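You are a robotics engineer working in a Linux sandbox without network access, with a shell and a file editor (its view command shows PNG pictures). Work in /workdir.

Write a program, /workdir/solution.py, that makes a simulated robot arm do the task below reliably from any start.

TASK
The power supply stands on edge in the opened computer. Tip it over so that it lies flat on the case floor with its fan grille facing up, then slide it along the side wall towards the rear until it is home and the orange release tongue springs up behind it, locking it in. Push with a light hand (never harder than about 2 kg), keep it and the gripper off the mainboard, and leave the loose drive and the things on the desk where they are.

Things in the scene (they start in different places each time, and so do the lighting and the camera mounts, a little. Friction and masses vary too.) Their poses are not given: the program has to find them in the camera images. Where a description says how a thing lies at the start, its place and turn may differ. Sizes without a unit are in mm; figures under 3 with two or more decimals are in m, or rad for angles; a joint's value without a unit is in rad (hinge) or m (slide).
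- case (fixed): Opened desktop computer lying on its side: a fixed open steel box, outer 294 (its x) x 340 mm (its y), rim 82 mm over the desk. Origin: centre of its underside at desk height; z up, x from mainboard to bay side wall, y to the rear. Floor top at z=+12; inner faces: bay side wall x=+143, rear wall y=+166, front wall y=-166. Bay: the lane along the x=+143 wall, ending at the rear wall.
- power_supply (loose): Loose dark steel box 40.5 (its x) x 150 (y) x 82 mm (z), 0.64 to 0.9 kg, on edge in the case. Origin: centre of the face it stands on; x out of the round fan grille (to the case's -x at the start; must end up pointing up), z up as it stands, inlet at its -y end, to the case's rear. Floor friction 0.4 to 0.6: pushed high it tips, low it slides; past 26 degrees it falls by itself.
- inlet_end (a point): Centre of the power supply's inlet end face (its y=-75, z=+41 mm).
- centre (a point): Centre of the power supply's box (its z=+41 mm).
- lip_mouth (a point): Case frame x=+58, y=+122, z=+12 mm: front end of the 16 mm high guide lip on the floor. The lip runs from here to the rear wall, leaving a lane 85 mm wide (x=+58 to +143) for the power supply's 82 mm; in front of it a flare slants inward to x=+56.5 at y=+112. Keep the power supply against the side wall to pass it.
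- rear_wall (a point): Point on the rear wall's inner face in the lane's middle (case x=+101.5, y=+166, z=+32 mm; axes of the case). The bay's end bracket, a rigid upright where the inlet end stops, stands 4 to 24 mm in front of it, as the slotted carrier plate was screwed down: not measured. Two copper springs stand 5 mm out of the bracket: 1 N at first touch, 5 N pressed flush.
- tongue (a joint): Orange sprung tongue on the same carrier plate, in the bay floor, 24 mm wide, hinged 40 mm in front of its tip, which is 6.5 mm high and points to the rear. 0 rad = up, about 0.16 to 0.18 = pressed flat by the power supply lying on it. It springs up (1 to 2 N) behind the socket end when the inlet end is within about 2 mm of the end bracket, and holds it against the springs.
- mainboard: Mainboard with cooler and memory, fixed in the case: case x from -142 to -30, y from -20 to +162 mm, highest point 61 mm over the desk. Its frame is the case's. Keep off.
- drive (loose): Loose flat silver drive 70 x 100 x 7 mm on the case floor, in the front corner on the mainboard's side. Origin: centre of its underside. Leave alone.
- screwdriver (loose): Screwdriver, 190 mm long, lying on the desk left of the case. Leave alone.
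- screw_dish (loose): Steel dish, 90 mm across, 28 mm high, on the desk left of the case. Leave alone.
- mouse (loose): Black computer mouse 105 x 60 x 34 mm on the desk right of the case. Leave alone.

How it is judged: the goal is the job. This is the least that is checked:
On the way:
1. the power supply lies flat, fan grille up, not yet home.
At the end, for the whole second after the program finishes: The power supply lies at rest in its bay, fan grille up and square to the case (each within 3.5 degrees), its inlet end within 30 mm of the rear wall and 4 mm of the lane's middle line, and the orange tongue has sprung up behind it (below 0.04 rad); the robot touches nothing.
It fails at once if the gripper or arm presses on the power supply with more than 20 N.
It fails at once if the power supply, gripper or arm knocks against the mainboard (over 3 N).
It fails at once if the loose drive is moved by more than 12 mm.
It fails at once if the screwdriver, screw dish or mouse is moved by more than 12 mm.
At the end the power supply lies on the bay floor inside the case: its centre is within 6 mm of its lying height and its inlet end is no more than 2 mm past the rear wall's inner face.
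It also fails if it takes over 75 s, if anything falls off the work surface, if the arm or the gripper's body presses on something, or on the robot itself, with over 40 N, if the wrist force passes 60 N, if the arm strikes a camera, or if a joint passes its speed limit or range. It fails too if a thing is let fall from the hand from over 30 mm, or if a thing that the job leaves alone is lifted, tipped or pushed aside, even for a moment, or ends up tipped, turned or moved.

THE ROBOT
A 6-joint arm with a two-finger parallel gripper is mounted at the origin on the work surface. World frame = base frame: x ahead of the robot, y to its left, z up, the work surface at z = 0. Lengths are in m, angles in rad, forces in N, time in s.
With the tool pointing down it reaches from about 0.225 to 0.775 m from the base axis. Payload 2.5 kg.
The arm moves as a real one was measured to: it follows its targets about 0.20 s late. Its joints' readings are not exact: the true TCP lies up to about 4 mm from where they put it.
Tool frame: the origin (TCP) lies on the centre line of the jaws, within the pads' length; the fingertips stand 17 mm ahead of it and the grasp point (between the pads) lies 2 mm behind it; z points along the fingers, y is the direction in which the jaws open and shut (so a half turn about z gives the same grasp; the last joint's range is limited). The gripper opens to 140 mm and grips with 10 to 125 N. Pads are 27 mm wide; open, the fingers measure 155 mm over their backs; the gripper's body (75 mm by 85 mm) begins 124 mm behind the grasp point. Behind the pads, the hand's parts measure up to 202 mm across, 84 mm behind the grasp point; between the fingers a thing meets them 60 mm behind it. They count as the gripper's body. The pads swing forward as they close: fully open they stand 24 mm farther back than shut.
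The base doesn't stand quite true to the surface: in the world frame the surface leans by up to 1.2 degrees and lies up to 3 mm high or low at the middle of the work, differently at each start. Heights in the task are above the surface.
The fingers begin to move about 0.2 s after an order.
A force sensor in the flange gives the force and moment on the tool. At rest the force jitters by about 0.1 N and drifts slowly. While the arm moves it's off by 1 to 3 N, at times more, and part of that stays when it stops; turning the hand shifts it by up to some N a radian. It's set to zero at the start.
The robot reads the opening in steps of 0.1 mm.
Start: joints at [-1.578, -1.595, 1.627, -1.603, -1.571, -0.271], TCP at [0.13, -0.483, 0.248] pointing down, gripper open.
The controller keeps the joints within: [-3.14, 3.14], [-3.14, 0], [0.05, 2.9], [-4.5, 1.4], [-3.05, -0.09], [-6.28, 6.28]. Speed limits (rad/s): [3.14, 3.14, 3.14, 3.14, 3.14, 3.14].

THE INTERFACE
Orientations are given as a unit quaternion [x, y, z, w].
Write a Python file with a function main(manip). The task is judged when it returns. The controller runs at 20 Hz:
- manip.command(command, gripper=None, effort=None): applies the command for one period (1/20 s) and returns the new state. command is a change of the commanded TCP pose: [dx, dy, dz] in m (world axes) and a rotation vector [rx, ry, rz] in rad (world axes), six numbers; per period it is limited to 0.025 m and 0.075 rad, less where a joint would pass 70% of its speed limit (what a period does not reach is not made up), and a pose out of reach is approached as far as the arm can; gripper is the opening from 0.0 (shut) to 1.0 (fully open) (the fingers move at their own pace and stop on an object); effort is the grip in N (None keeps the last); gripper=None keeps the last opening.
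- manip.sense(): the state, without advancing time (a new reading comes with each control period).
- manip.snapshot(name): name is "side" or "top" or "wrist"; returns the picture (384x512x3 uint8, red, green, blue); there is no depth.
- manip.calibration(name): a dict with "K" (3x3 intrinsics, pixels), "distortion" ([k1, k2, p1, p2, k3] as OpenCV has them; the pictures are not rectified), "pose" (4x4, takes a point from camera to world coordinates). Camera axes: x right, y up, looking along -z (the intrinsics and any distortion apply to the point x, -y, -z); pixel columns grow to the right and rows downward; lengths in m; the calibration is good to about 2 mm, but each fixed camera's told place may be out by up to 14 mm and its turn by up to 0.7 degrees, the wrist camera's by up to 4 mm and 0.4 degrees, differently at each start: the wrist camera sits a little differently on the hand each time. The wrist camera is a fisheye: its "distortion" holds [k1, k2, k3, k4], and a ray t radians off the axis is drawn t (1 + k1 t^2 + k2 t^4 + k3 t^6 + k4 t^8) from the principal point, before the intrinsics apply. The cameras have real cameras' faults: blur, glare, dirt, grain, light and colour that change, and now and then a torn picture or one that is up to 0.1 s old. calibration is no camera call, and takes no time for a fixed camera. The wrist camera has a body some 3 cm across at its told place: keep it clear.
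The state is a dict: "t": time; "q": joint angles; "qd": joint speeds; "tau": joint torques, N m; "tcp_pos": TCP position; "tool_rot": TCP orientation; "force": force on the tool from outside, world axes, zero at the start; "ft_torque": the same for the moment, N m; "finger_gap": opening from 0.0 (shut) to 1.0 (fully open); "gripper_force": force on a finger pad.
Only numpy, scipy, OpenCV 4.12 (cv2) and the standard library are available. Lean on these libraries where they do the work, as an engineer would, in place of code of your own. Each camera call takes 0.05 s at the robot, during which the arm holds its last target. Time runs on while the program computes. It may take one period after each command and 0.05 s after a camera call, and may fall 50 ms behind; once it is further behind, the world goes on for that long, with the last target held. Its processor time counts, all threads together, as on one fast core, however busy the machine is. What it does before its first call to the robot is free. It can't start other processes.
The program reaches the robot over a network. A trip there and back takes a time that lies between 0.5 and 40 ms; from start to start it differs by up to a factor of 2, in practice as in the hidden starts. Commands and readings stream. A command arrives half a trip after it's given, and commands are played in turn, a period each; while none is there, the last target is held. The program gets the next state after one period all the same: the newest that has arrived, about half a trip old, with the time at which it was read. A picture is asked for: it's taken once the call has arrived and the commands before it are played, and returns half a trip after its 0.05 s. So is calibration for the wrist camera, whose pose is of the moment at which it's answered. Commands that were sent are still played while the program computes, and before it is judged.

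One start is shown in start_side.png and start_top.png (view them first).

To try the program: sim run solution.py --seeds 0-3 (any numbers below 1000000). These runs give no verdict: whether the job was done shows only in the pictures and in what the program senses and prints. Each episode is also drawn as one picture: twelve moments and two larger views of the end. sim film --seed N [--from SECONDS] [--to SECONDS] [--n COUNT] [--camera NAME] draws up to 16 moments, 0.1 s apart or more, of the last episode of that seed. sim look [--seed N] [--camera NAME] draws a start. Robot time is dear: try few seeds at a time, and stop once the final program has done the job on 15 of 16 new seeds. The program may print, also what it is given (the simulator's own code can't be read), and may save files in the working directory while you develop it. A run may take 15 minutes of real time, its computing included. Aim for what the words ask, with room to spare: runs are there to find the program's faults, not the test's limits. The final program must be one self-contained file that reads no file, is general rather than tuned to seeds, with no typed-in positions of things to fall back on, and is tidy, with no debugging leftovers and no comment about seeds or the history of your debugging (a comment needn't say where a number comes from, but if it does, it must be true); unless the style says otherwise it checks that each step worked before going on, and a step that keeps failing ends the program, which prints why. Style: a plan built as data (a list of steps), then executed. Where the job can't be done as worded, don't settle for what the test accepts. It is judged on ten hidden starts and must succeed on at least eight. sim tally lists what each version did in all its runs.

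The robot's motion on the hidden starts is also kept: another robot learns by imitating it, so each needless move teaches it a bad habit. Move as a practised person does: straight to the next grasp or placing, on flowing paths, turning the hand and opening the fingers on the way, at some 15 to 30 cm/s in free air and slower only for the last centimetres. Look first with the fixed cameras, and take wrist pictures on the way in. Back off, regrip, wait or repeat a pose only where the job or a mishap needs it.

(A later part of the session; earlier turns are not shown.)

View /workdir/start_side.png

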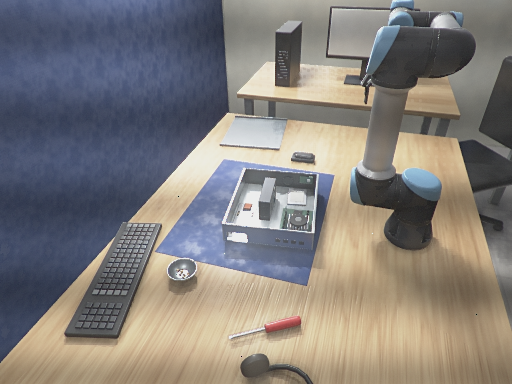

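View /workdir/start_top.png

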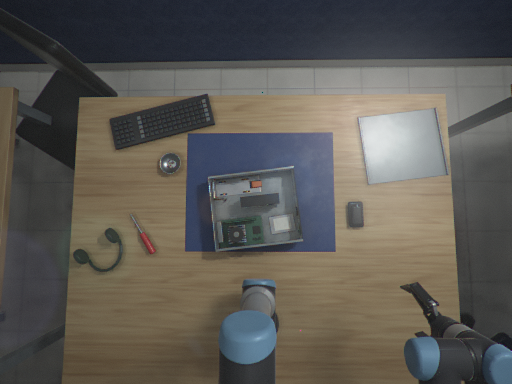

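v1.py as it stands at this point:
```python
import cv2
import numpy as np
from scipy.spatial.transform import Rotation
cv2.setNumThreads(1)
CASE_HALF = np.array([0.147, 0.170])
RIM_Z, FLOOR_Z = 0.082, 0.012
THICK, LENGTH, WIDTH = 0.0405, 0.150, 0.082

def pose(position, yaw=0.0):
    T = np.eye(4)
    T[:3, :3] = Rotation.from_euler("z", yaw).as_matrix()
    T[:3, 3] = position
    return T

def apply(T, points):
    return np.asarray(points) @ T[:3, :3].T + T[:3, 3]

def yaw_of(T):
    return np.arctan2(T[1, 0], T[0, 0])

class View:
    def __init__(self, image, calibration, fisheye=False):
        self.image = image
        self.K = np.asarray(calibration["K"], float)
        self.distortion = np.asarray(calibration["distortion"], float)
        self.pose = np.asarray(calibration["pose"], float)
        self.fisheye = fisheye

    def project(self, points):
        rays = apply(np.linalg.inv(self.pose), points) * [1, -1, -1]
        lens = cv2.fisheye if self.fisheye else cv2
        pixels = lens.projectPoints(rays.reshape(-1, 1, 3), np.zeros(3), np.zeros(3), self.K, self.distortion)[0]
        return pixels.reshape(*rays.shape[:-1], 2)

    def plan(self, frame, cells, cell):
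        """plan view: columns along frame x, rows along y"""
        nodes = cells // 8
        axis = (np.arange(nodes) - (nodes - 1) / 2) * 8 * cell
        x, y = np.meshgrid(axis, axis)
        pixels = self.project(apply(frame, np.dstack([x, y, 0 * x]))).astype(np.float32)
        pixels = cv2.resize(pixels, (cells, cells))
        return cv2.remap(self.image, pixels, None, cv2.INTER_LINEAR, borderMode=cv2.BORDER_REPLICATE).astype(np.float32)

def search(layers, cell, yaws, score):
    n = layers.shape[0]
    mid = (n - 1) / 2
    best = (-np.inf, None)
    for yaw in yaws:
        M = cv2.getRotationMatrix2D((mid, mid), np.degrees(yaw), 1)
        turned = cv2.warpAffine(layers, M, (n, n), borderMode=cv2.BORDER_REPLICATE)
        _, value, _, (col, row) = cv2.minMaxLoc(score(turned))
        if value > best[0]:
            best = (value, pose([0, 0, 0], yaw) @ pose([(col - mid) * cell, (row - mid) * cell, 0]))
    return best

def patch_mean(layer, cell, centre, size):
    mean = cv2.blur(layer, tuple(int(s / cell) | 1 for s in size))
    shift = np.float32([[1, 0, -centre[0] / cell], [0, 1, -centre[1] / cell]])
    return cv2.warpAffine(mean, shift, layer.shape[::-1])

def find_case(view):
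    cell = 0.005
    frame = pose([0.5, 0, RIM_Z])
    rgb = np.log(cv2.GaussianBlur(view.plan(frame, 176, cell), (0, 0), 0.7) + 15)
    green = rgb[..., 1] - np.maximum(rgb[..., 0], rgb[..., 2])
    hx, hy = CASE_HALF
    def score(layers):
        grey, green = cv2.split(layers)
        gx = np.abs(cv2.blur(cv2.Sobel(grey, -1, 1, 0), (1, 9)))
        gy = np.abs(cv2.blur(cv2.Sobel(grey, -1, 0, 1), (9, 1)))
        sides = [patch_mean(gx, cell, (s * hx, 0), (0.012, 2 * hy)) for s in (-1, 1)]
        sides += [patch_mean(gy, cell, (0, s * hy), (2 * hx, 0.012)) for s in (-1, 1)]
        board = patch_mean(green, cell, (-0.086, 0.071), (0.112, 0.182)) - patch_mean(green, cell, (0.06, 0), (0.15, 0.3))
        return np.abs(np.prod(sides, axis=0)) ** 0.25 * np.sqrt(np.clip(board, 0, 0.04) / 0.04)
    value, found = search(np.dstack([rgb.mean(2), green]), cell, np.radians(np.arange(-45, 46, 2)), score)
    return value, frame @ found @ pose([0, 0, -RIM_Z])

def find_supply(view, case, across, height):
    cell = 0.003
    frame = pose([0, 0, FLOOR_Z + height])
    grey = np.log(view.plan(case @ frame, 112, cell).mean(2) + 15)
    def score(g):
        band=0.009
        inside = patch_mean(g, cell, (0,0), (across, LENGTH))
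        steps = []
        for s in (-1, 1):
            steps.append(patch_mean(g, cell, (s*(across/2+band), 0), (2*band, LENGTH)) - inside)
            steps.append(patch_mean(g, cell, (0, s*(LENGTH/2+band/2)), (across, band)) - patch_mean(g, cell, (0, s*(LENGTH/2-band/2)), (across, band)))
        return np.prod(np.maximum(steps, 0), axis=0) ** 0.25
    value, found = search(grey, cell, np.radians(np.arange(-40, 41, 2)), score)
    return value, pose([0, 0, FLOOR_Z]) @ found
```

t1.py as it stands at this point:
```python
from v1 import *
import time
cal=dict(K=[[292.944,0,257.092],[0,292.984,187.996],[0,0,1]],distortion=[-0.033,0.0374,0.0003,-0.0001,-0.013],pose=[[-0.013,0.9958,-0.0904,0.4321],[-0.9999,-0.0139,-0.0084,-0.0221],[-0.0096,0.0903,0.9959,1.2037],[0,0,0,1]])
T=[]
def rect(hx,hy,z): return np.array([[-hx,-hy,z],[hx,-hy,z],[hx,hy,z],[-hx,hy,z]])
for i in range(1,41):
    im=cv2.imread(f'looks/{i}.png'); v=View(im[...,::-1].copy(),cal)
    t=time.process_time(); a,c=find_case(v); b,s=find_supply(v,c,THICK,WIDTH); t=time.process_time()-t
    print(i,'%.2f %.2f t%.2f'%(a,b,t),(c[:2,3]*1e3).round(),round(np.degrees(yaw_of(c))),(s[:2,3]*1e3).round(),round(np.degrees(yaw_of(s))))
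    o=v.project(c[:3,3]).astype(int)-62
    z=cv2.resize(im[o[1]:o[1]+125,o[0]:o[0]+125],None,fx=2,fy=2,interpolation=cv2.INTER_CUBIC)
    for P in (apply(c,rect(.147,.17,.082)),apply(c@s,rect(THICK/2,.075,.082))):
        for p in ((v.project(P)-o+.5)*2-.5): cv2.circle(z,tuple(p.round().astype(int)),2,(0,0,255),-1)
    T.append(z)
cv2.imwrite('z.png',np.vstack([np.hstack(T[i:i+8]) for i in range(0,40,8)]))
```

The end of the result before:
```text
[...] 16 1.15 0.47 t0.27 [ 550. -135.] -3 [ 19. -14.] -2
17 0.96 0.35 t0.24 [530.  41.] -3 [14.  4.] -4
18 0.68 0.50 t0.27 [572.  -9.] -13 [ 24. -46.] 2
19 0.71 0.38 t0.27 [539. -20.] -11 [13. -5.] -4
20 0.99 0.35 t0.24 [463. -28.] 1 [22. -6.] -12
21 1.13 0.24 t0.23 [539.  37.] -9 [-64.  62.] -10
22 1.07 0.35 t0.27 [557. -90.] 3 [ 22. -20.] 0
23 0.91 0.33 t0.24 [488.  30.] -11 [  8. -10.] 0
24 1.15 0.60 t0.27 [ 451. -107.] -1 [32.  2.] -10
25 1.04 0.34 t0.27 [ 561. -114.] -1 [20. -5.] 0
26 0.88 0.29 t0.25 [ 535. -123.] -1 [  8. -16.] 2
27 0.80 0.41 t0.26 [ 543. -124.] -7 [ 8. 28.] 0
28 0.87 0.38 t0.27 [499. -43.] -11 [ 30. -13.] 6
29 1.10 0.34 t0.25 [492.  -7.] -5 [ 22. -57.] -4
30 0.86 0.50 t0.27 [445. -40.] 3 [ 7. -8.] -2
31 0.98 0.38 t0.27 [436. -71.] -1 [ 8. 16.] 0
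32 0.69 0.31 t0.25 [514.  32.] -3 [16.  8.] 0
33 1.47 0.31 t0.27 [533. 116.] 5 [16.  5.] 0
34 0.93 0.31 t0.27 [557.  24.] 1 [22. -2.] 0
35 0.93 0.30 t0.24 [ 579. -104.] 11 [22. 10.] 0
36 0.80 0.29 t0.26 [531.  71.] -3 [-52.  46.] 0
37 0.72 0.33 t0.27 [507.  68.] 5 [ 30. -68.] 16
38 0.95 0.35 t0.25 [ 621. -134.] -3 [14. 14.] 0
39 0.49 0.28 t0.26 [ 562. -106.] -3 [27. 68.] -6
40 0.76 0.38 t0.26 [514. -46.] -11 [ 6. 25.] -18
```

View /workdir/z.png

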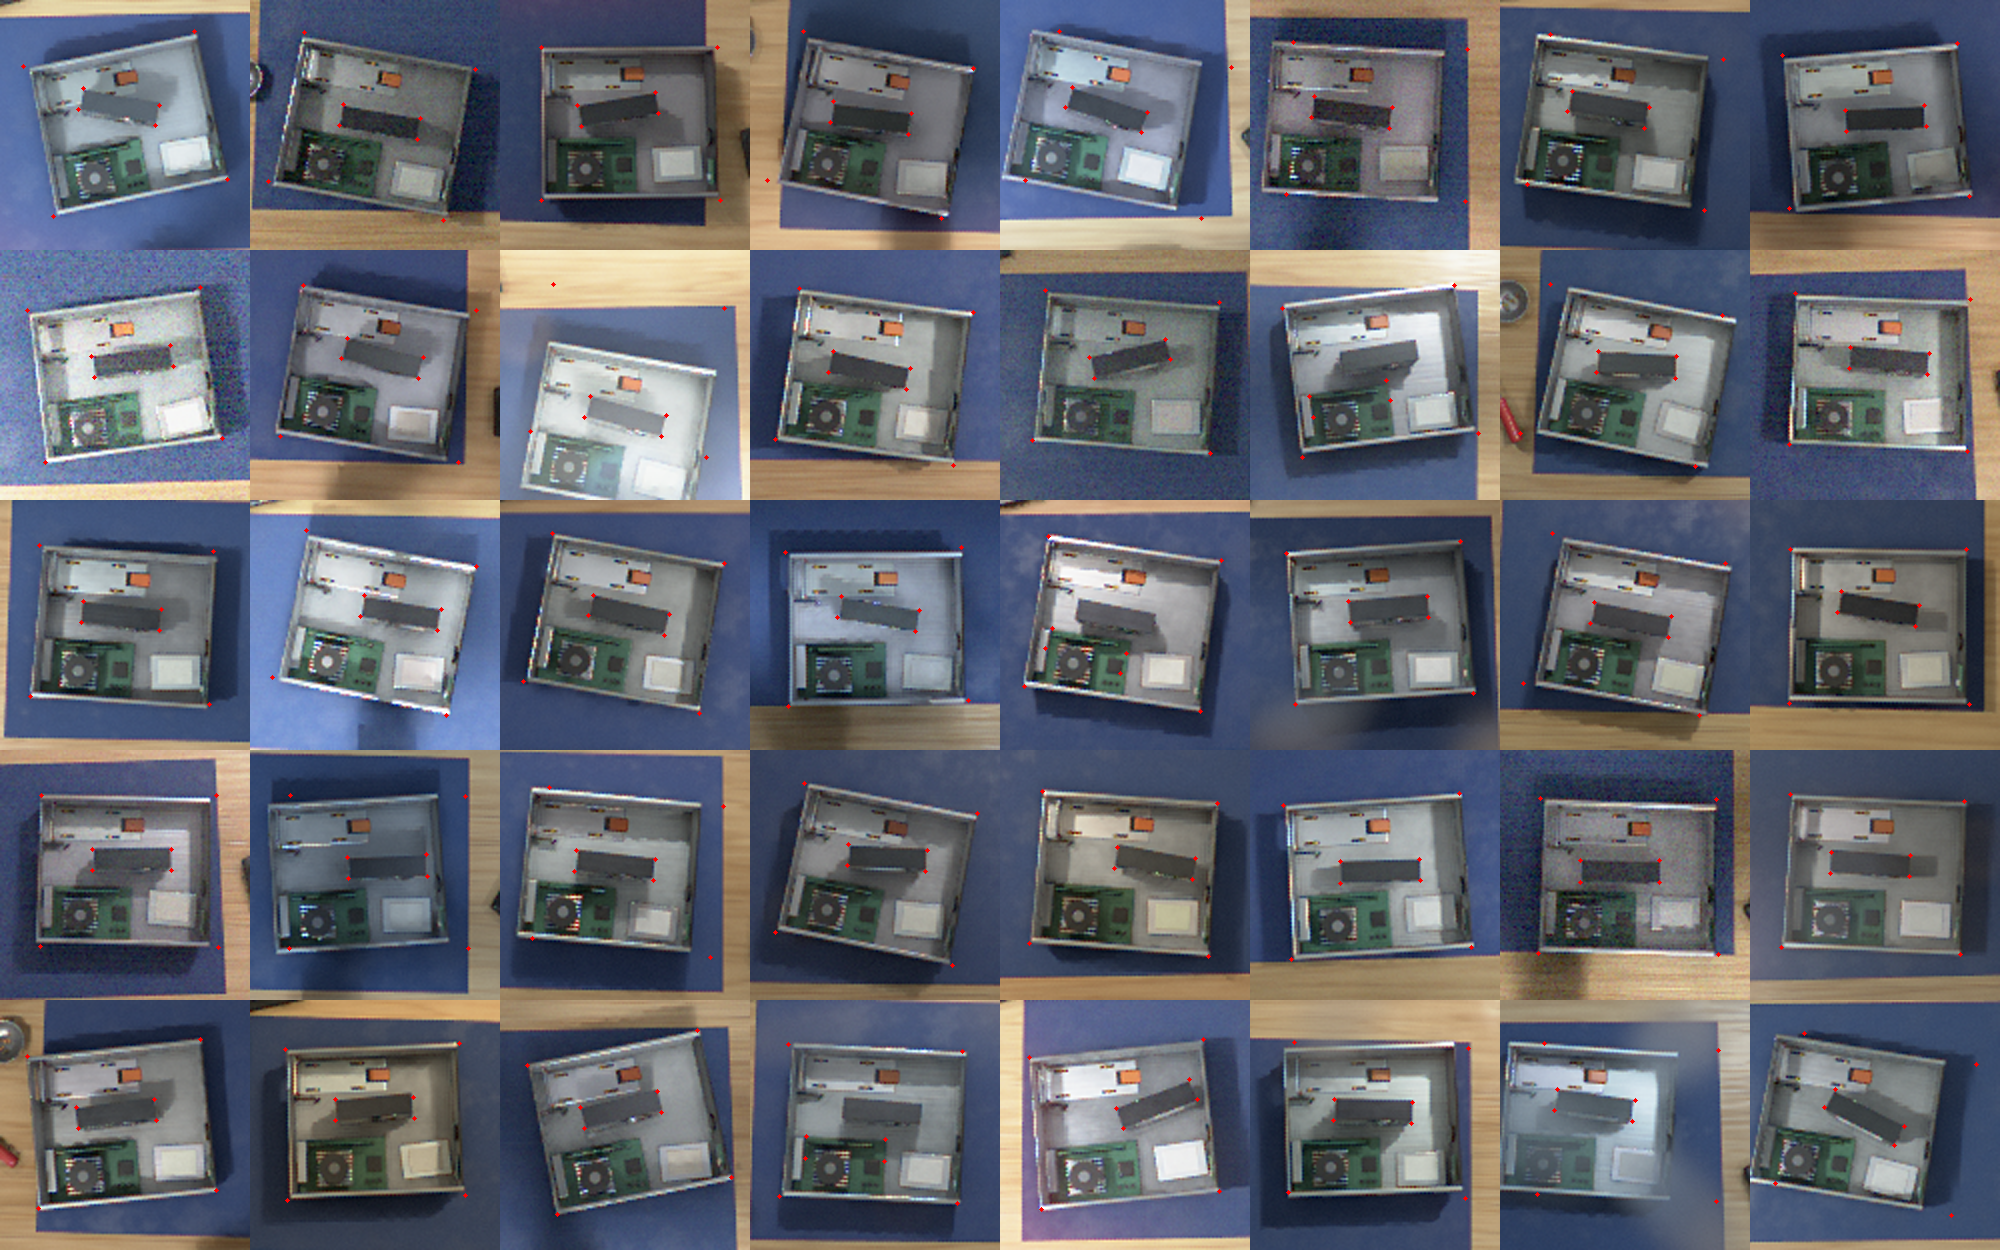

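```bash
cd /workdir; for s in $(seq 41 80); do f=$(sim look --seed $s --camera top | cut -d' ' -f2); cp $f looks/$s.png; done
python3 - <<'E'
s=open('v1.py').read()
a=s.index('def find_case')
s=s[:a]+'''def colours(rgb):
    r, g, b = cv2.split(np.log(cv2.GaussianBlur(rgb, (0, 0), 1.0) + 15))
    return g - (r + b) / 2, np.minimum(r - g, r - 2 * g + b)

def find_case(view):
    cell = 0.005
    frame = pose([0.5, 0, 0])
    grey = np.log(view.plan(frame @ pose([0, 0, RIM_Z]), 160, cell).mean(2) + 15)
    green, orange = colours(view.plan(frame @ pose([0, 0, FLOOR_Z]), 160, cell))
    hx, hy = CASE_HALF - 0.003
    def score(layers):
        grey, green, orange = cv2.split(layers)
        rx = cv2.morphologyEx(cv2.blur(grey, (1, 9)), cv2.MORPH_TOPHAT, np.ones((1, 5)))
        ry = cv2.morphologyEx(cv2.blur(grey, (9, 1)), cv2.MORPH_TOPHAT, np.ones((5, 1)))
        sides = [patch_mean(rx, cell, (s * hx, 0), (0.012, 2 * hy)) for s in (-1, 1)]
        sides += [patch_mean(ry, cell, (0, s * hy), (2 * hx, 0.012)) for s in (-1, 1)]
        board = patch_mean(green, cell, (-0.086, 0.071), (0.112, 0.182)) - patch_mean(green, cell, (0, 0), (0.28, 0.33))
        tongue = patch_mean(orange, cell, (0.1015, -0.02), (0.035, 0.06)) - patch_mean(orange, cell, (0.1015, -0.02), (0.08, 0.15))
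        return np.mean(np.sqrt(np.abs(sides)), axis=0) ** 2 * np.sqrt(np.maximum(board, 0) * np.maximum(tongue, 0))
    value, found = search(np.dstack([grey, green, orange]), cell, np.radians(np.arange(-36, 37, 2)), score)
    return value*100, frame @ found

'''+s[s.index('def find_supply'):].replace("return np.prod(np.maximum(steps, 0), axis=0) ** 0.25","return np.prod(np.maximum(steps, 0), axis=0) ** 0.25 * allowed").replace("def score(g):","axis=(np.arange(112)-55.5)*cell\n    x,y=np.meshgrid(axis,axis)\n    allowed=((x>-0.03+across/2)&(x<0.143-across/2)&(abs(y)<0.095)).astype(np.float32)\n    def score(l):\n        g,allowed=cv2.split(l)").replace("search(grey,","search(np.dstack([grey,allowed]),")
open('v1.py','w').write(s)
t=open('t1.py').read().replace('range(1,41)','range(1,81)').replace("T[i:i+8]) for i in range(0,40,8)","T[i:i+10]) for i in range(0,80,10)").replace("round(np.degrees(yaw_of(s))))","round(np.degrees(yaw_of(s))),'lying',(apply(s,[.06125,0,0])[:2]*1e3).round())")
open('t1.py','w').write(t)
E
python3 t1.py
```

View /workdir/z.png

```text
1 0.51 0.28 t0.19 [540. -30.] 12 [36. 12.] -24 lying [ 92. -13.]
2 0.79 0.49 t0.17 [464.  61.] -12 [  8. -14.] 0 lying [ 69. -14.]
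3 1.01 0.40 t0.18 [ 507. -168.] 0 [23. 23.] 8 lying [83. 31.]
4 0.62 0.33 t0.17 [494.  80.] -12 [12. 17.] 4 lying [73. 22.]
5 0.65 0.40 t0.15 [493. -47.] -12 [19. -4.] -8 lying [ 80. -13.]
6 0.97 0.53 t0.19 [553. -66.] -4 [14.  4.] -4 lying [75. -1.]
7 1.05 0.30 t0.17 [545. -19.] -8 [17.  6.] -6 lying [78. -1.]
8 0.79 0.56 t0.12 [468.  -5.] 4 [ 14. -16.] 0 lying [ 75. -16.]
9 0.31 0.46 t0.12 [500.  18.] 8 [ 26. -26.] 0 lying [ 87. -26.]
10 0.49 0.33 t0.16 [ 491. -117.] -8 [26.  4.] -8 lying [87. -5.]
11 0.19 0.24 t0.16 [515. -71.] -10 [ 25. -10.] -6 lying [ 85. -17.]
12 0.86 0.41 t0.19 [460. -17.] -8 [ 6. 16.] -6 lying [67. 10.]
13 0.51 0.39 t0.21 [568. -62.] -4 [25. -3.] 18 lying [83. 16.]
14 0.63 0.23 t0.16 [ 629. -111.] 8 [104. -80.] 0 lying [165. -80.]
15 1.04 0.36 t0.16 [501.  64.] -12 [22.  8.] 8 lying [82. 16.]
16 0.70 0.48 t0.18 [ 548. -136.] -4 [ 22. -14.] 0 lying [ 84. -14.]
17 0.77 0.35 t0.15 [525.  41.] -4 [17.  4.] -2 lying [78.  2.]
18 0.64 0.49 t0.17 [567. -12.] -12 [ 28. -44.] 0 lying [ 90. -44.]
19 0.72 0.38 t0.18 [539. -25.] -10 [14.  0.] -6 lying [74. -6.]
20 0.73 0.35 t0.18 [458. -28.] 0 [28. -6.] -10 lying [ 88. -17.]
21 1.11 0.12 t0.19 [544.  42.] -8 [113.  85.] 4 lying [174.  89.]
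22 0.86 0.34 t0.16 [559. -89.] 4 [ 20. -22.] 0 lying [ 81. -22.]
23 0.79 0.33 t0.15 [485.  16.] -12 [8. 5.] 0 lying [69.  5.]
24 0.98 0.61 t0.19 [ 452. -108.] 0 [29.  2.] -10 lying [90. -8.]
25 0.79 0.34 t0.18 [ 563. -125.] -2 [16.  8.] 0 lying [78.  8.]
26 0.62 0.28 t0.15 [532. -82.] 0 [ 10. -56.] 0 lying [ 72. -56.]
27 0.93 0.40 t0.15 [549. -88.] -6 [ 5. -8.] 0 lying [66. -8.]
28 0.80 0.38 t0.14 [502. -44.] -14 [ 28. -12.] 10 lying [88. -1.]
29 1.11 0.34 t0.16 [497. -12.] -4 [ 17. -52.] -6 lying [ 78. -58.]
30 0.82 0.50 t0.16 [445. -41.] 4 [ 7. -8.] -4 lying [ 68. -12.]
31 0.48 0.38 t0.12 [431. -88.] -4 [10. 32.] 0 lying [72. 32.]
32 0.31 0.30 t0.11 [514.  32.] -2 [17.  6.] -4 lying [78.  2.]
33 0.73 0.31 t0.19 [533.  96.] 6 [20. 26.] 0 lying [81. 26.]
34 0.85 0.31 t0.14 [562.  22.] 0 [16.  2.] 0 lying [78.  2.]
35 0.98 0.31 t0.13 [ 580. -121.] 10 [26. 26.] 0 lying [87. 26.]
36 0.99 0.29 t0.12 [532.  65.] -4 [ 16. -14.] 0 lying [ 78. -14.]
37 0.50 0.33 t0.15 [502.  73.] 4 [ 35. -72.] 18 lying [ 93. -53.]
38 0.86 0.35 t0.16 [ 622. -138.] 0 [12. 16.] -4 lying [73. 11.]
39 0.40 0.28 t0.11 [565. -29.] -6 [31. -7.] -4 lying [ 92. -11.]
40 0.54 0.38 t0.11 [519.   9.] -10 [ 11. -30.] -18 lying [ 69. -49.]
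41 0.83 0.28 t0.16 [539.  87.] 6 [10. -8.] 0 lying [72. -8.]
42 0.84 0.19 t0.13 [538.  -8.] 0 [ 10. -20.] 0 lying [ 72. -20.]
43 0.49 0.41 t0.11 [500. -68.] 6 [ 32. -13.] -14 lying [ 92. -28.]
44 0.80 0.45 t0.11 [ 474. -131.] 12 [10.  5.] 2 lying [72.  7.]
45 0.71 0.24 t0.11 [613. -91.] 6 [19. -9.] -4 lying [ 80. -13.]
46 1.00 0.32 t0.12 [612.  18.] 0 [23.  0.] 4 lying [84.  4.]
47 1.07 0.44 t0.11 [575. -23.] -8 [20. -1.] 2 lying [81.  1.]
48 1.27 0.36 t0.14 [562. -78.] 0 [16.  5.] 0 lying [78.  5.]
49 0.86 0.42 t0.17 [428.   8.] 0 [ 22. -14.] -2 lying [ 83. -16.]
50 0.83 0.33 t0.14 [623. -38.] 12 [11. -6.] 6 lying [72.  0.]
51 0.49 0.33 t0.11 [560. -92.] -8 [16. 10.] 0 lying [78. 10.]
52 0.66 0.41 t0.11 [531. -13.] -10 [ 19. -48.] 6 lying [ 80. -41.]
53 0.87 0.43 t0.14 [447. 140.] 10 [17. 19.] -2 lying [78. 17.]
54 0.61 0.44 t0.16 [ 462. -108.] 0 [10. 14.] 0 lying [72. 14.]
55 0.51 0.34 t0.15 [559.   4.] -8 [ 25. -14.] -2 lying [ 86. -17.]
56 0.50 0.36 t0.13 [585. -69.] 6 [15.  9.] -6 lying [75.  3.]
57 0.45 0.35 t0.11 [445.  36.] -4 [ 25. -12.] -4 lying [ 86. -17.]
58 0.71 0.47 t0.16 [482. -76.] -8 [22. 51.] 4 lying [83. 55.]
59 0.62 0.20 t0.15 [501. 178.] -6 [ 26. -22.] 0 lying [ 87. -22.]
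60 0.28 0.31 t0.17 [ 450. -194.] 10 [22.  3.] -20 lying [ 79. -18.]
61 1.27 0.40 t0.17 [458. -10.] 4 [ 22. -14.] 0 lying [ 84. -14.]
62 0.65 0.55 t0.24 [524. -35.] -6 [25.  3.] 4 lying [86.  8.]
63 0.96 0.27 t0.21 [568. 112.] 0 [ 33. -14.] -6 lying [ 94. -20.]
64 1.02 0.42 t0.21 [549.   4.] -10 [ 37. -18.] -16 lying [ 96. -35.]
65 1.49 0.38 t0.21 [457. 110.] -8 [ 22. -52.] 0 lying [ 84. -52.]
66 0.83 0.40 t0.24 [562. -72.] 0 [19. -3.] -4 lying [80. -7.]
67 0.86 0.40 t0.21 [486.  34.] -6 [ 18. -13.] -8 lying [ 79. -22.]
68 0.86 0.48 t0.21 [565.  42.] 4 [27.  2.] -12 lying [ 86. -11.]
69 1.19 0.37 t0.21 [563.  49.] 6 [ 10. -16.] 0 lying [ 72. -16.]
70 0.97 0.30 t0.24 [505. -73.] 10 [ 6. 10.] -6 lying [66.  4.]
71 0.68 0.46 t0.21 [528.   8.] 0 [22. -6.] -26 lying [ 77. -33.]
72 0.50 0.21 t0.21 [ 513. -143.] -12 [ 22. -20.] -2 lying [ 83. -22.]
73 1.06 0.25 t0.21 [519. -91.] 10 [ 7. 22.] -6 lying [68. 16.]
74 0.91 0.31 t0.25 [454. 111.] 2 [20. 16.] 0 lying [81. 16.]
75 0.58 0.31 t0.22 [593.  -6.] 4 [14. 14.] 0 lying [75. 14.]
76 0.37 0.29 t0.20 [469. 116.] 4 [ 22. -14.] -2 lying [ 83. -16.]
77 0.48 0.48 t0.16 [ 449. -123.] -6 [ 23. -18.] -10 lying [ 83. -28.]
78 0.86 0.22 t0.20 [495.  52.] 8 [  6. -65.] -4 lying [ 67. -69.]
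79 1.31 0.37 t0.18 [483. -45.] -12 [ 10. -16.] 0 lying [ 72. -16.]
80 1.09 0.39 t0.18 [ 602. -152.] 0 [14. 26.] 0 lying [75. 26.]
```

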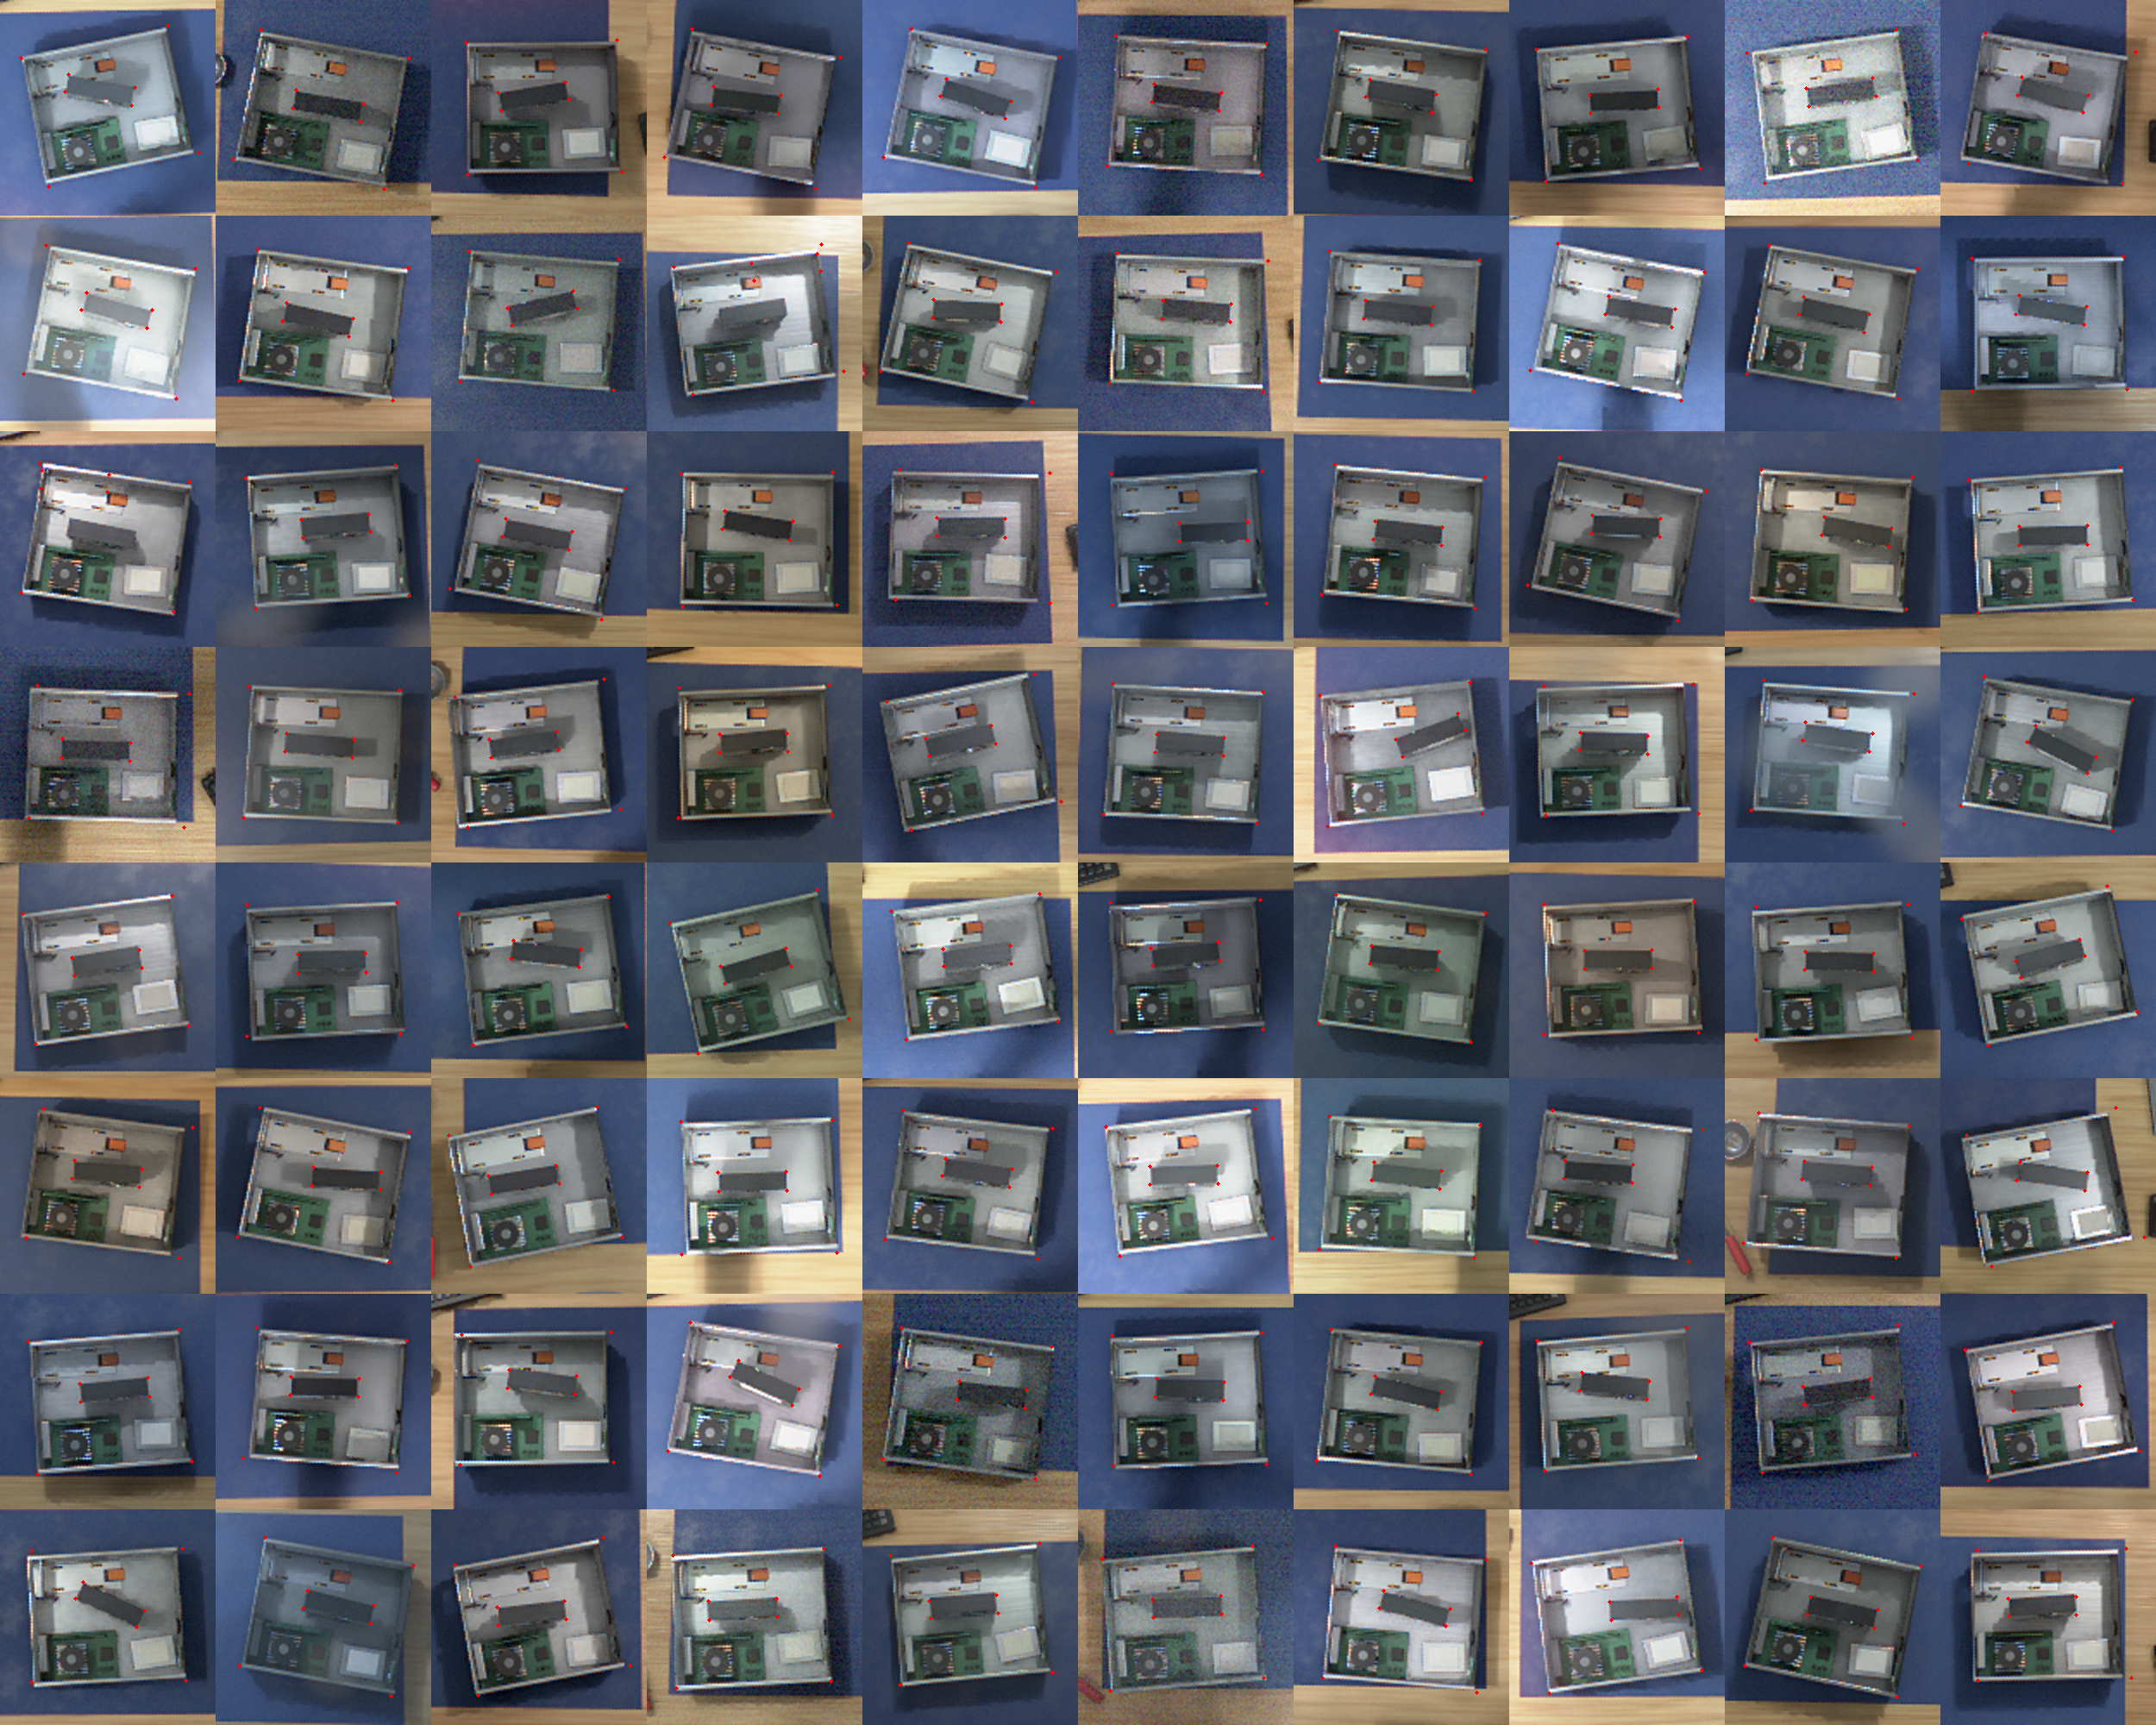

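```bash
cd /workdir; cat v1.py > p1.py; cat >> p1.py <<'E'
import pickle
def tcp(s):
    T=np.eye(4);T[:3,:3]=Rotation.from_quat(s['tool_rot']).as_matrix();T[:3,3]=s['tcp_pos'];return T
def main(manip):
    np.set_printoptions(precision=4,suppress=True)
    rec=[];log=[]
    def snap(n):
        s0=manip.sense();im=manip.snapshot(n);s1=manip.sense();c=manip.calibration(n);s2=manip.sense()
        rec.append((n,im,c,s0,s1,s2));return View(im,c,n=='wrist')
    v=snap('top');snap('side');snap('wrist')
    a,case=find_case(v)
    s=manip.sense();p=s['tcp_pos'].copy();R=Rotation.from_quat(s['tool_rot'])
    def go(g,yaw,T,grip,snaps=()):
        nonlocal p,R
        Rg=Rotation.from_euler('z',yaw)*Rotation.from_euler('x',np.pi)
        d=np.r_[g-p,(Rg*R.inv()).as_rotvec()]
        u=np.linspace(0,1,int(T*20)+1);u=10*u**3-15*u**4+6*u**5
        for i,du in enumerate(np.r_[np.diff(u),np.zeros(10)]):
            log.append((manip.command(d*du,grip),p+d[:3]*u[min(i+1,len(u)-1)]))
            if i in snaps: snap('wrist')
        p=g;R=Rg
        snap('wrist')
    y=yaw_of(case)
    go(apply(case,[-.03,-.01,.19]),y,3,0.45,(35,45))
    go(apply(case,[-.03,-.01,.13]),y,1,0.45)
    go(apply(case,[.06,-.09,.13]),y+np.pi/2*0,1.2,0.0);snap('side')
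    for r in rec:
        if r[0]=='wrist': print([x['t'] for x in r[3:]],(np.linalg.inv(tcp(r[5]))@r[2]['pose'])[:3,3])
    print(log[-1][0]['tcp_pos']-p)
    name='d/r_%d_%d.pkl'%tuple(case[:2,3]*1e3);print(name)
    pickle.dump((rec,log,case),open(name,'wb'))
E
sim run p1.py --seeds 1,37,64,78,14,11
```

```text
seed 1: ran (8.99 s, 0.06 s of it while the program computed)
  peaks (forces smoothed over 0.04 s; joint_speed as a share of its limit): {'wrist_N': 2.13, 'joint_speed': 0.29}
  printed:
    [0.15, 0.2333, 0.2583] [ 0.0835 -0.0238 -0.2061]
    [2.1167, 2.2, 2.2333] [ 0.0835 -0.0238 -0.2061]
    [2.7333, 2.8167, 2.85] [ 0.0835 -0.0238 -0.2061]
    [4.05, 4.1333, 4.1667] [ 0.0835 -0.0238 -0.2061]
    [5.6667, 5.75, 5.775] [ 0.0835 -0.0238 -0.2061]
    [7.475, 7.5583, 7.5917] [ 0.0835 -0.0238 -0.2061]
    [-0.0001  0.     -0.    ]
    d/r_527_2.pkl
seed 37: ran (9.13 s, 0.13 s of it while the program computed)
  peaks (forces smoothed over 0.04 s; joint_speed as a share of its limit): {'wrist_N': 2.38, 'joint_speed': 0.36}
  printed:
    [0.1583, 0.2417, 0.275] [ 0.0835 -0.0238 -0.2061]
    [2.2083, 2.3, 2.3333] [ 0.0835 -0.0238 -0.2061]
    [2.8333, 2.925, 2.9583] [ 0.0835 -0.0238 -0.2061]
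    [4.1583, 4.2417, 4.2833] [ 0.0835 -0.0238 -0.2061]
    [5.7833, 5.8667, 5.9] [ 0.0835 -0.0238 -0.2061]
    [7.6, 7.6917, 7.725] [ 0.0835 -0.0238 -0.2061]
    [-0.0001  0.     -0.    ]
    d/r_512_99.pkl
seed 64: ran (9.16 s, 0.08 s of it while the program computed)
  peaks (forces smoothed over 0.04 s; joint_speed as a share of its limit): {'wrist_N': 2.26, 'joint_speed': 0.32}
  printed:
    [0.1667, 0.25, 0.2917] [ 0.0835 -0.0238 -0.2061]
    [2.175, 2.2667, 2.3083] [ 0.0835 -0.0207 -0.2063]
    [2.8083, 2.9083, 2.9417] [ 0.0835 -0.0238 -0.2061]
    [4.1417, 4.2333, 4.275] [ 0.0835 -0.0238 -0.2061]
    [5.775, 5.875, 5.9167] [ 0.0835 -0.0238 -0.2061]
    [7.6167, 7.7083, 7.75] [ 0.0835 -0.0238 -0.2061]
    [-0.      0.0001 -0.    ]
    d/r_553_21.pkl
seed 78: ran (9.04 s, 0.08 s of it while the program computed)
  peaks (forces smoothed over 0.04 s; joint_speed as a share of its limit): {'wrist_N': 2.28, 'joint_speed': 0.35}
  printed:
    [0.15, 0.2333, 0.2667] [ 0.0835 -0.0238 -0.2061]
    [2.15, 2.2333, 2.2667] [ 0.0835 -0.0238 -0.2061]
    [2.7667, 2.8583, 2.8917] [ 0.0835 -0.0238 -0.2061]
    [4.0917, 4.175, 4.2083] [ 0.0835 -0.0238 -0.2061]
    [5.7083, 5.7917, 5.825] [ 0.0835 -0.0238 -0.2061]
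    [7.525, 7.6083, 7.6417] [ 0.0835 -0.0238 -0.2061]
    [-0.0001  0.     -0.    ]
    d/r_486_81.pkl
seed 14: ran (9.15 s, 0.07 s of it while the program computed)
  peaks (forces smoothed over 0.04 s; joint_speed as a share of its limit): {'wrist_N': 2.08, 'joint_speed': 0.25}
  printed:
    [0.1667, 0.25, 0.2917] [ 0.0835 -0.0238 -0.2061]
    [2.1667, 2.2583, 2.3] [ 0.0825 -0.021  -0.2063]
    [2.8, 2.9, 2.9333] [ 0.0835 -0.0238 -0.2061]
    [4.1333, 4.225, 4.2667] [ 0.0835 -0.0238 -0.2061]
    [5.7667, 5.8667, 5.9083] [ 0.0835 -0.0238 -0.2061]
    [7.6083, 7.7, 7.7417] [ 0.0835 -0.0238 -0.2061]
    [-0.0001  0.     -0.    ]
    d/r_600_-96.pkl
seed 11: ran (8.97 s, 0.05 s of it while the program computed)
  peaks (forces smoothed over 0.04 s; joint_speed as a share of its limit): {'wrist_N': 1.95, 'joint_speed': 0.26}
  printed:
    [0.1417, 0.225, 0.2583] [ 0.0835 -0.0238 -0.2061]
    [2.1083, 2.1917, 2.225] [ 0.0835 -0.0238 -0.2061]
    [2.725, 2.8083, 2.8333] [ 0.0835 -0.0238 -0.2061]
    [4.0333, 4.1167, 4.1417] [ 0.0835 -0.0238 -0.2061]
    [5.6417, 5.725, 5.7583] [ 0.0835 -0.0238 -0.2061]
    [7.4583, 7.5333, 7.5667] [ 0.0835 -0.0238 -0.2061]
    [-0.      0.0001 -0.    ]
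    d/r_498_-53.pkl
seed 1 drawn, picture: /workdir/pics/film_7_1.png
seed 11 drawn, picture: /workdir/pics/film_7_11.png
seed 14 drawn, picture: /workdir/pics/film_7_14.png
seed 37 drawn, picture: /workdir/pics/film_7_37.png
seed 64 drawn, picture: /workdir/pics/film_7_64.png
seed 78 drawn, picture: /workdir/pics/film_7_78.png
6 run
```

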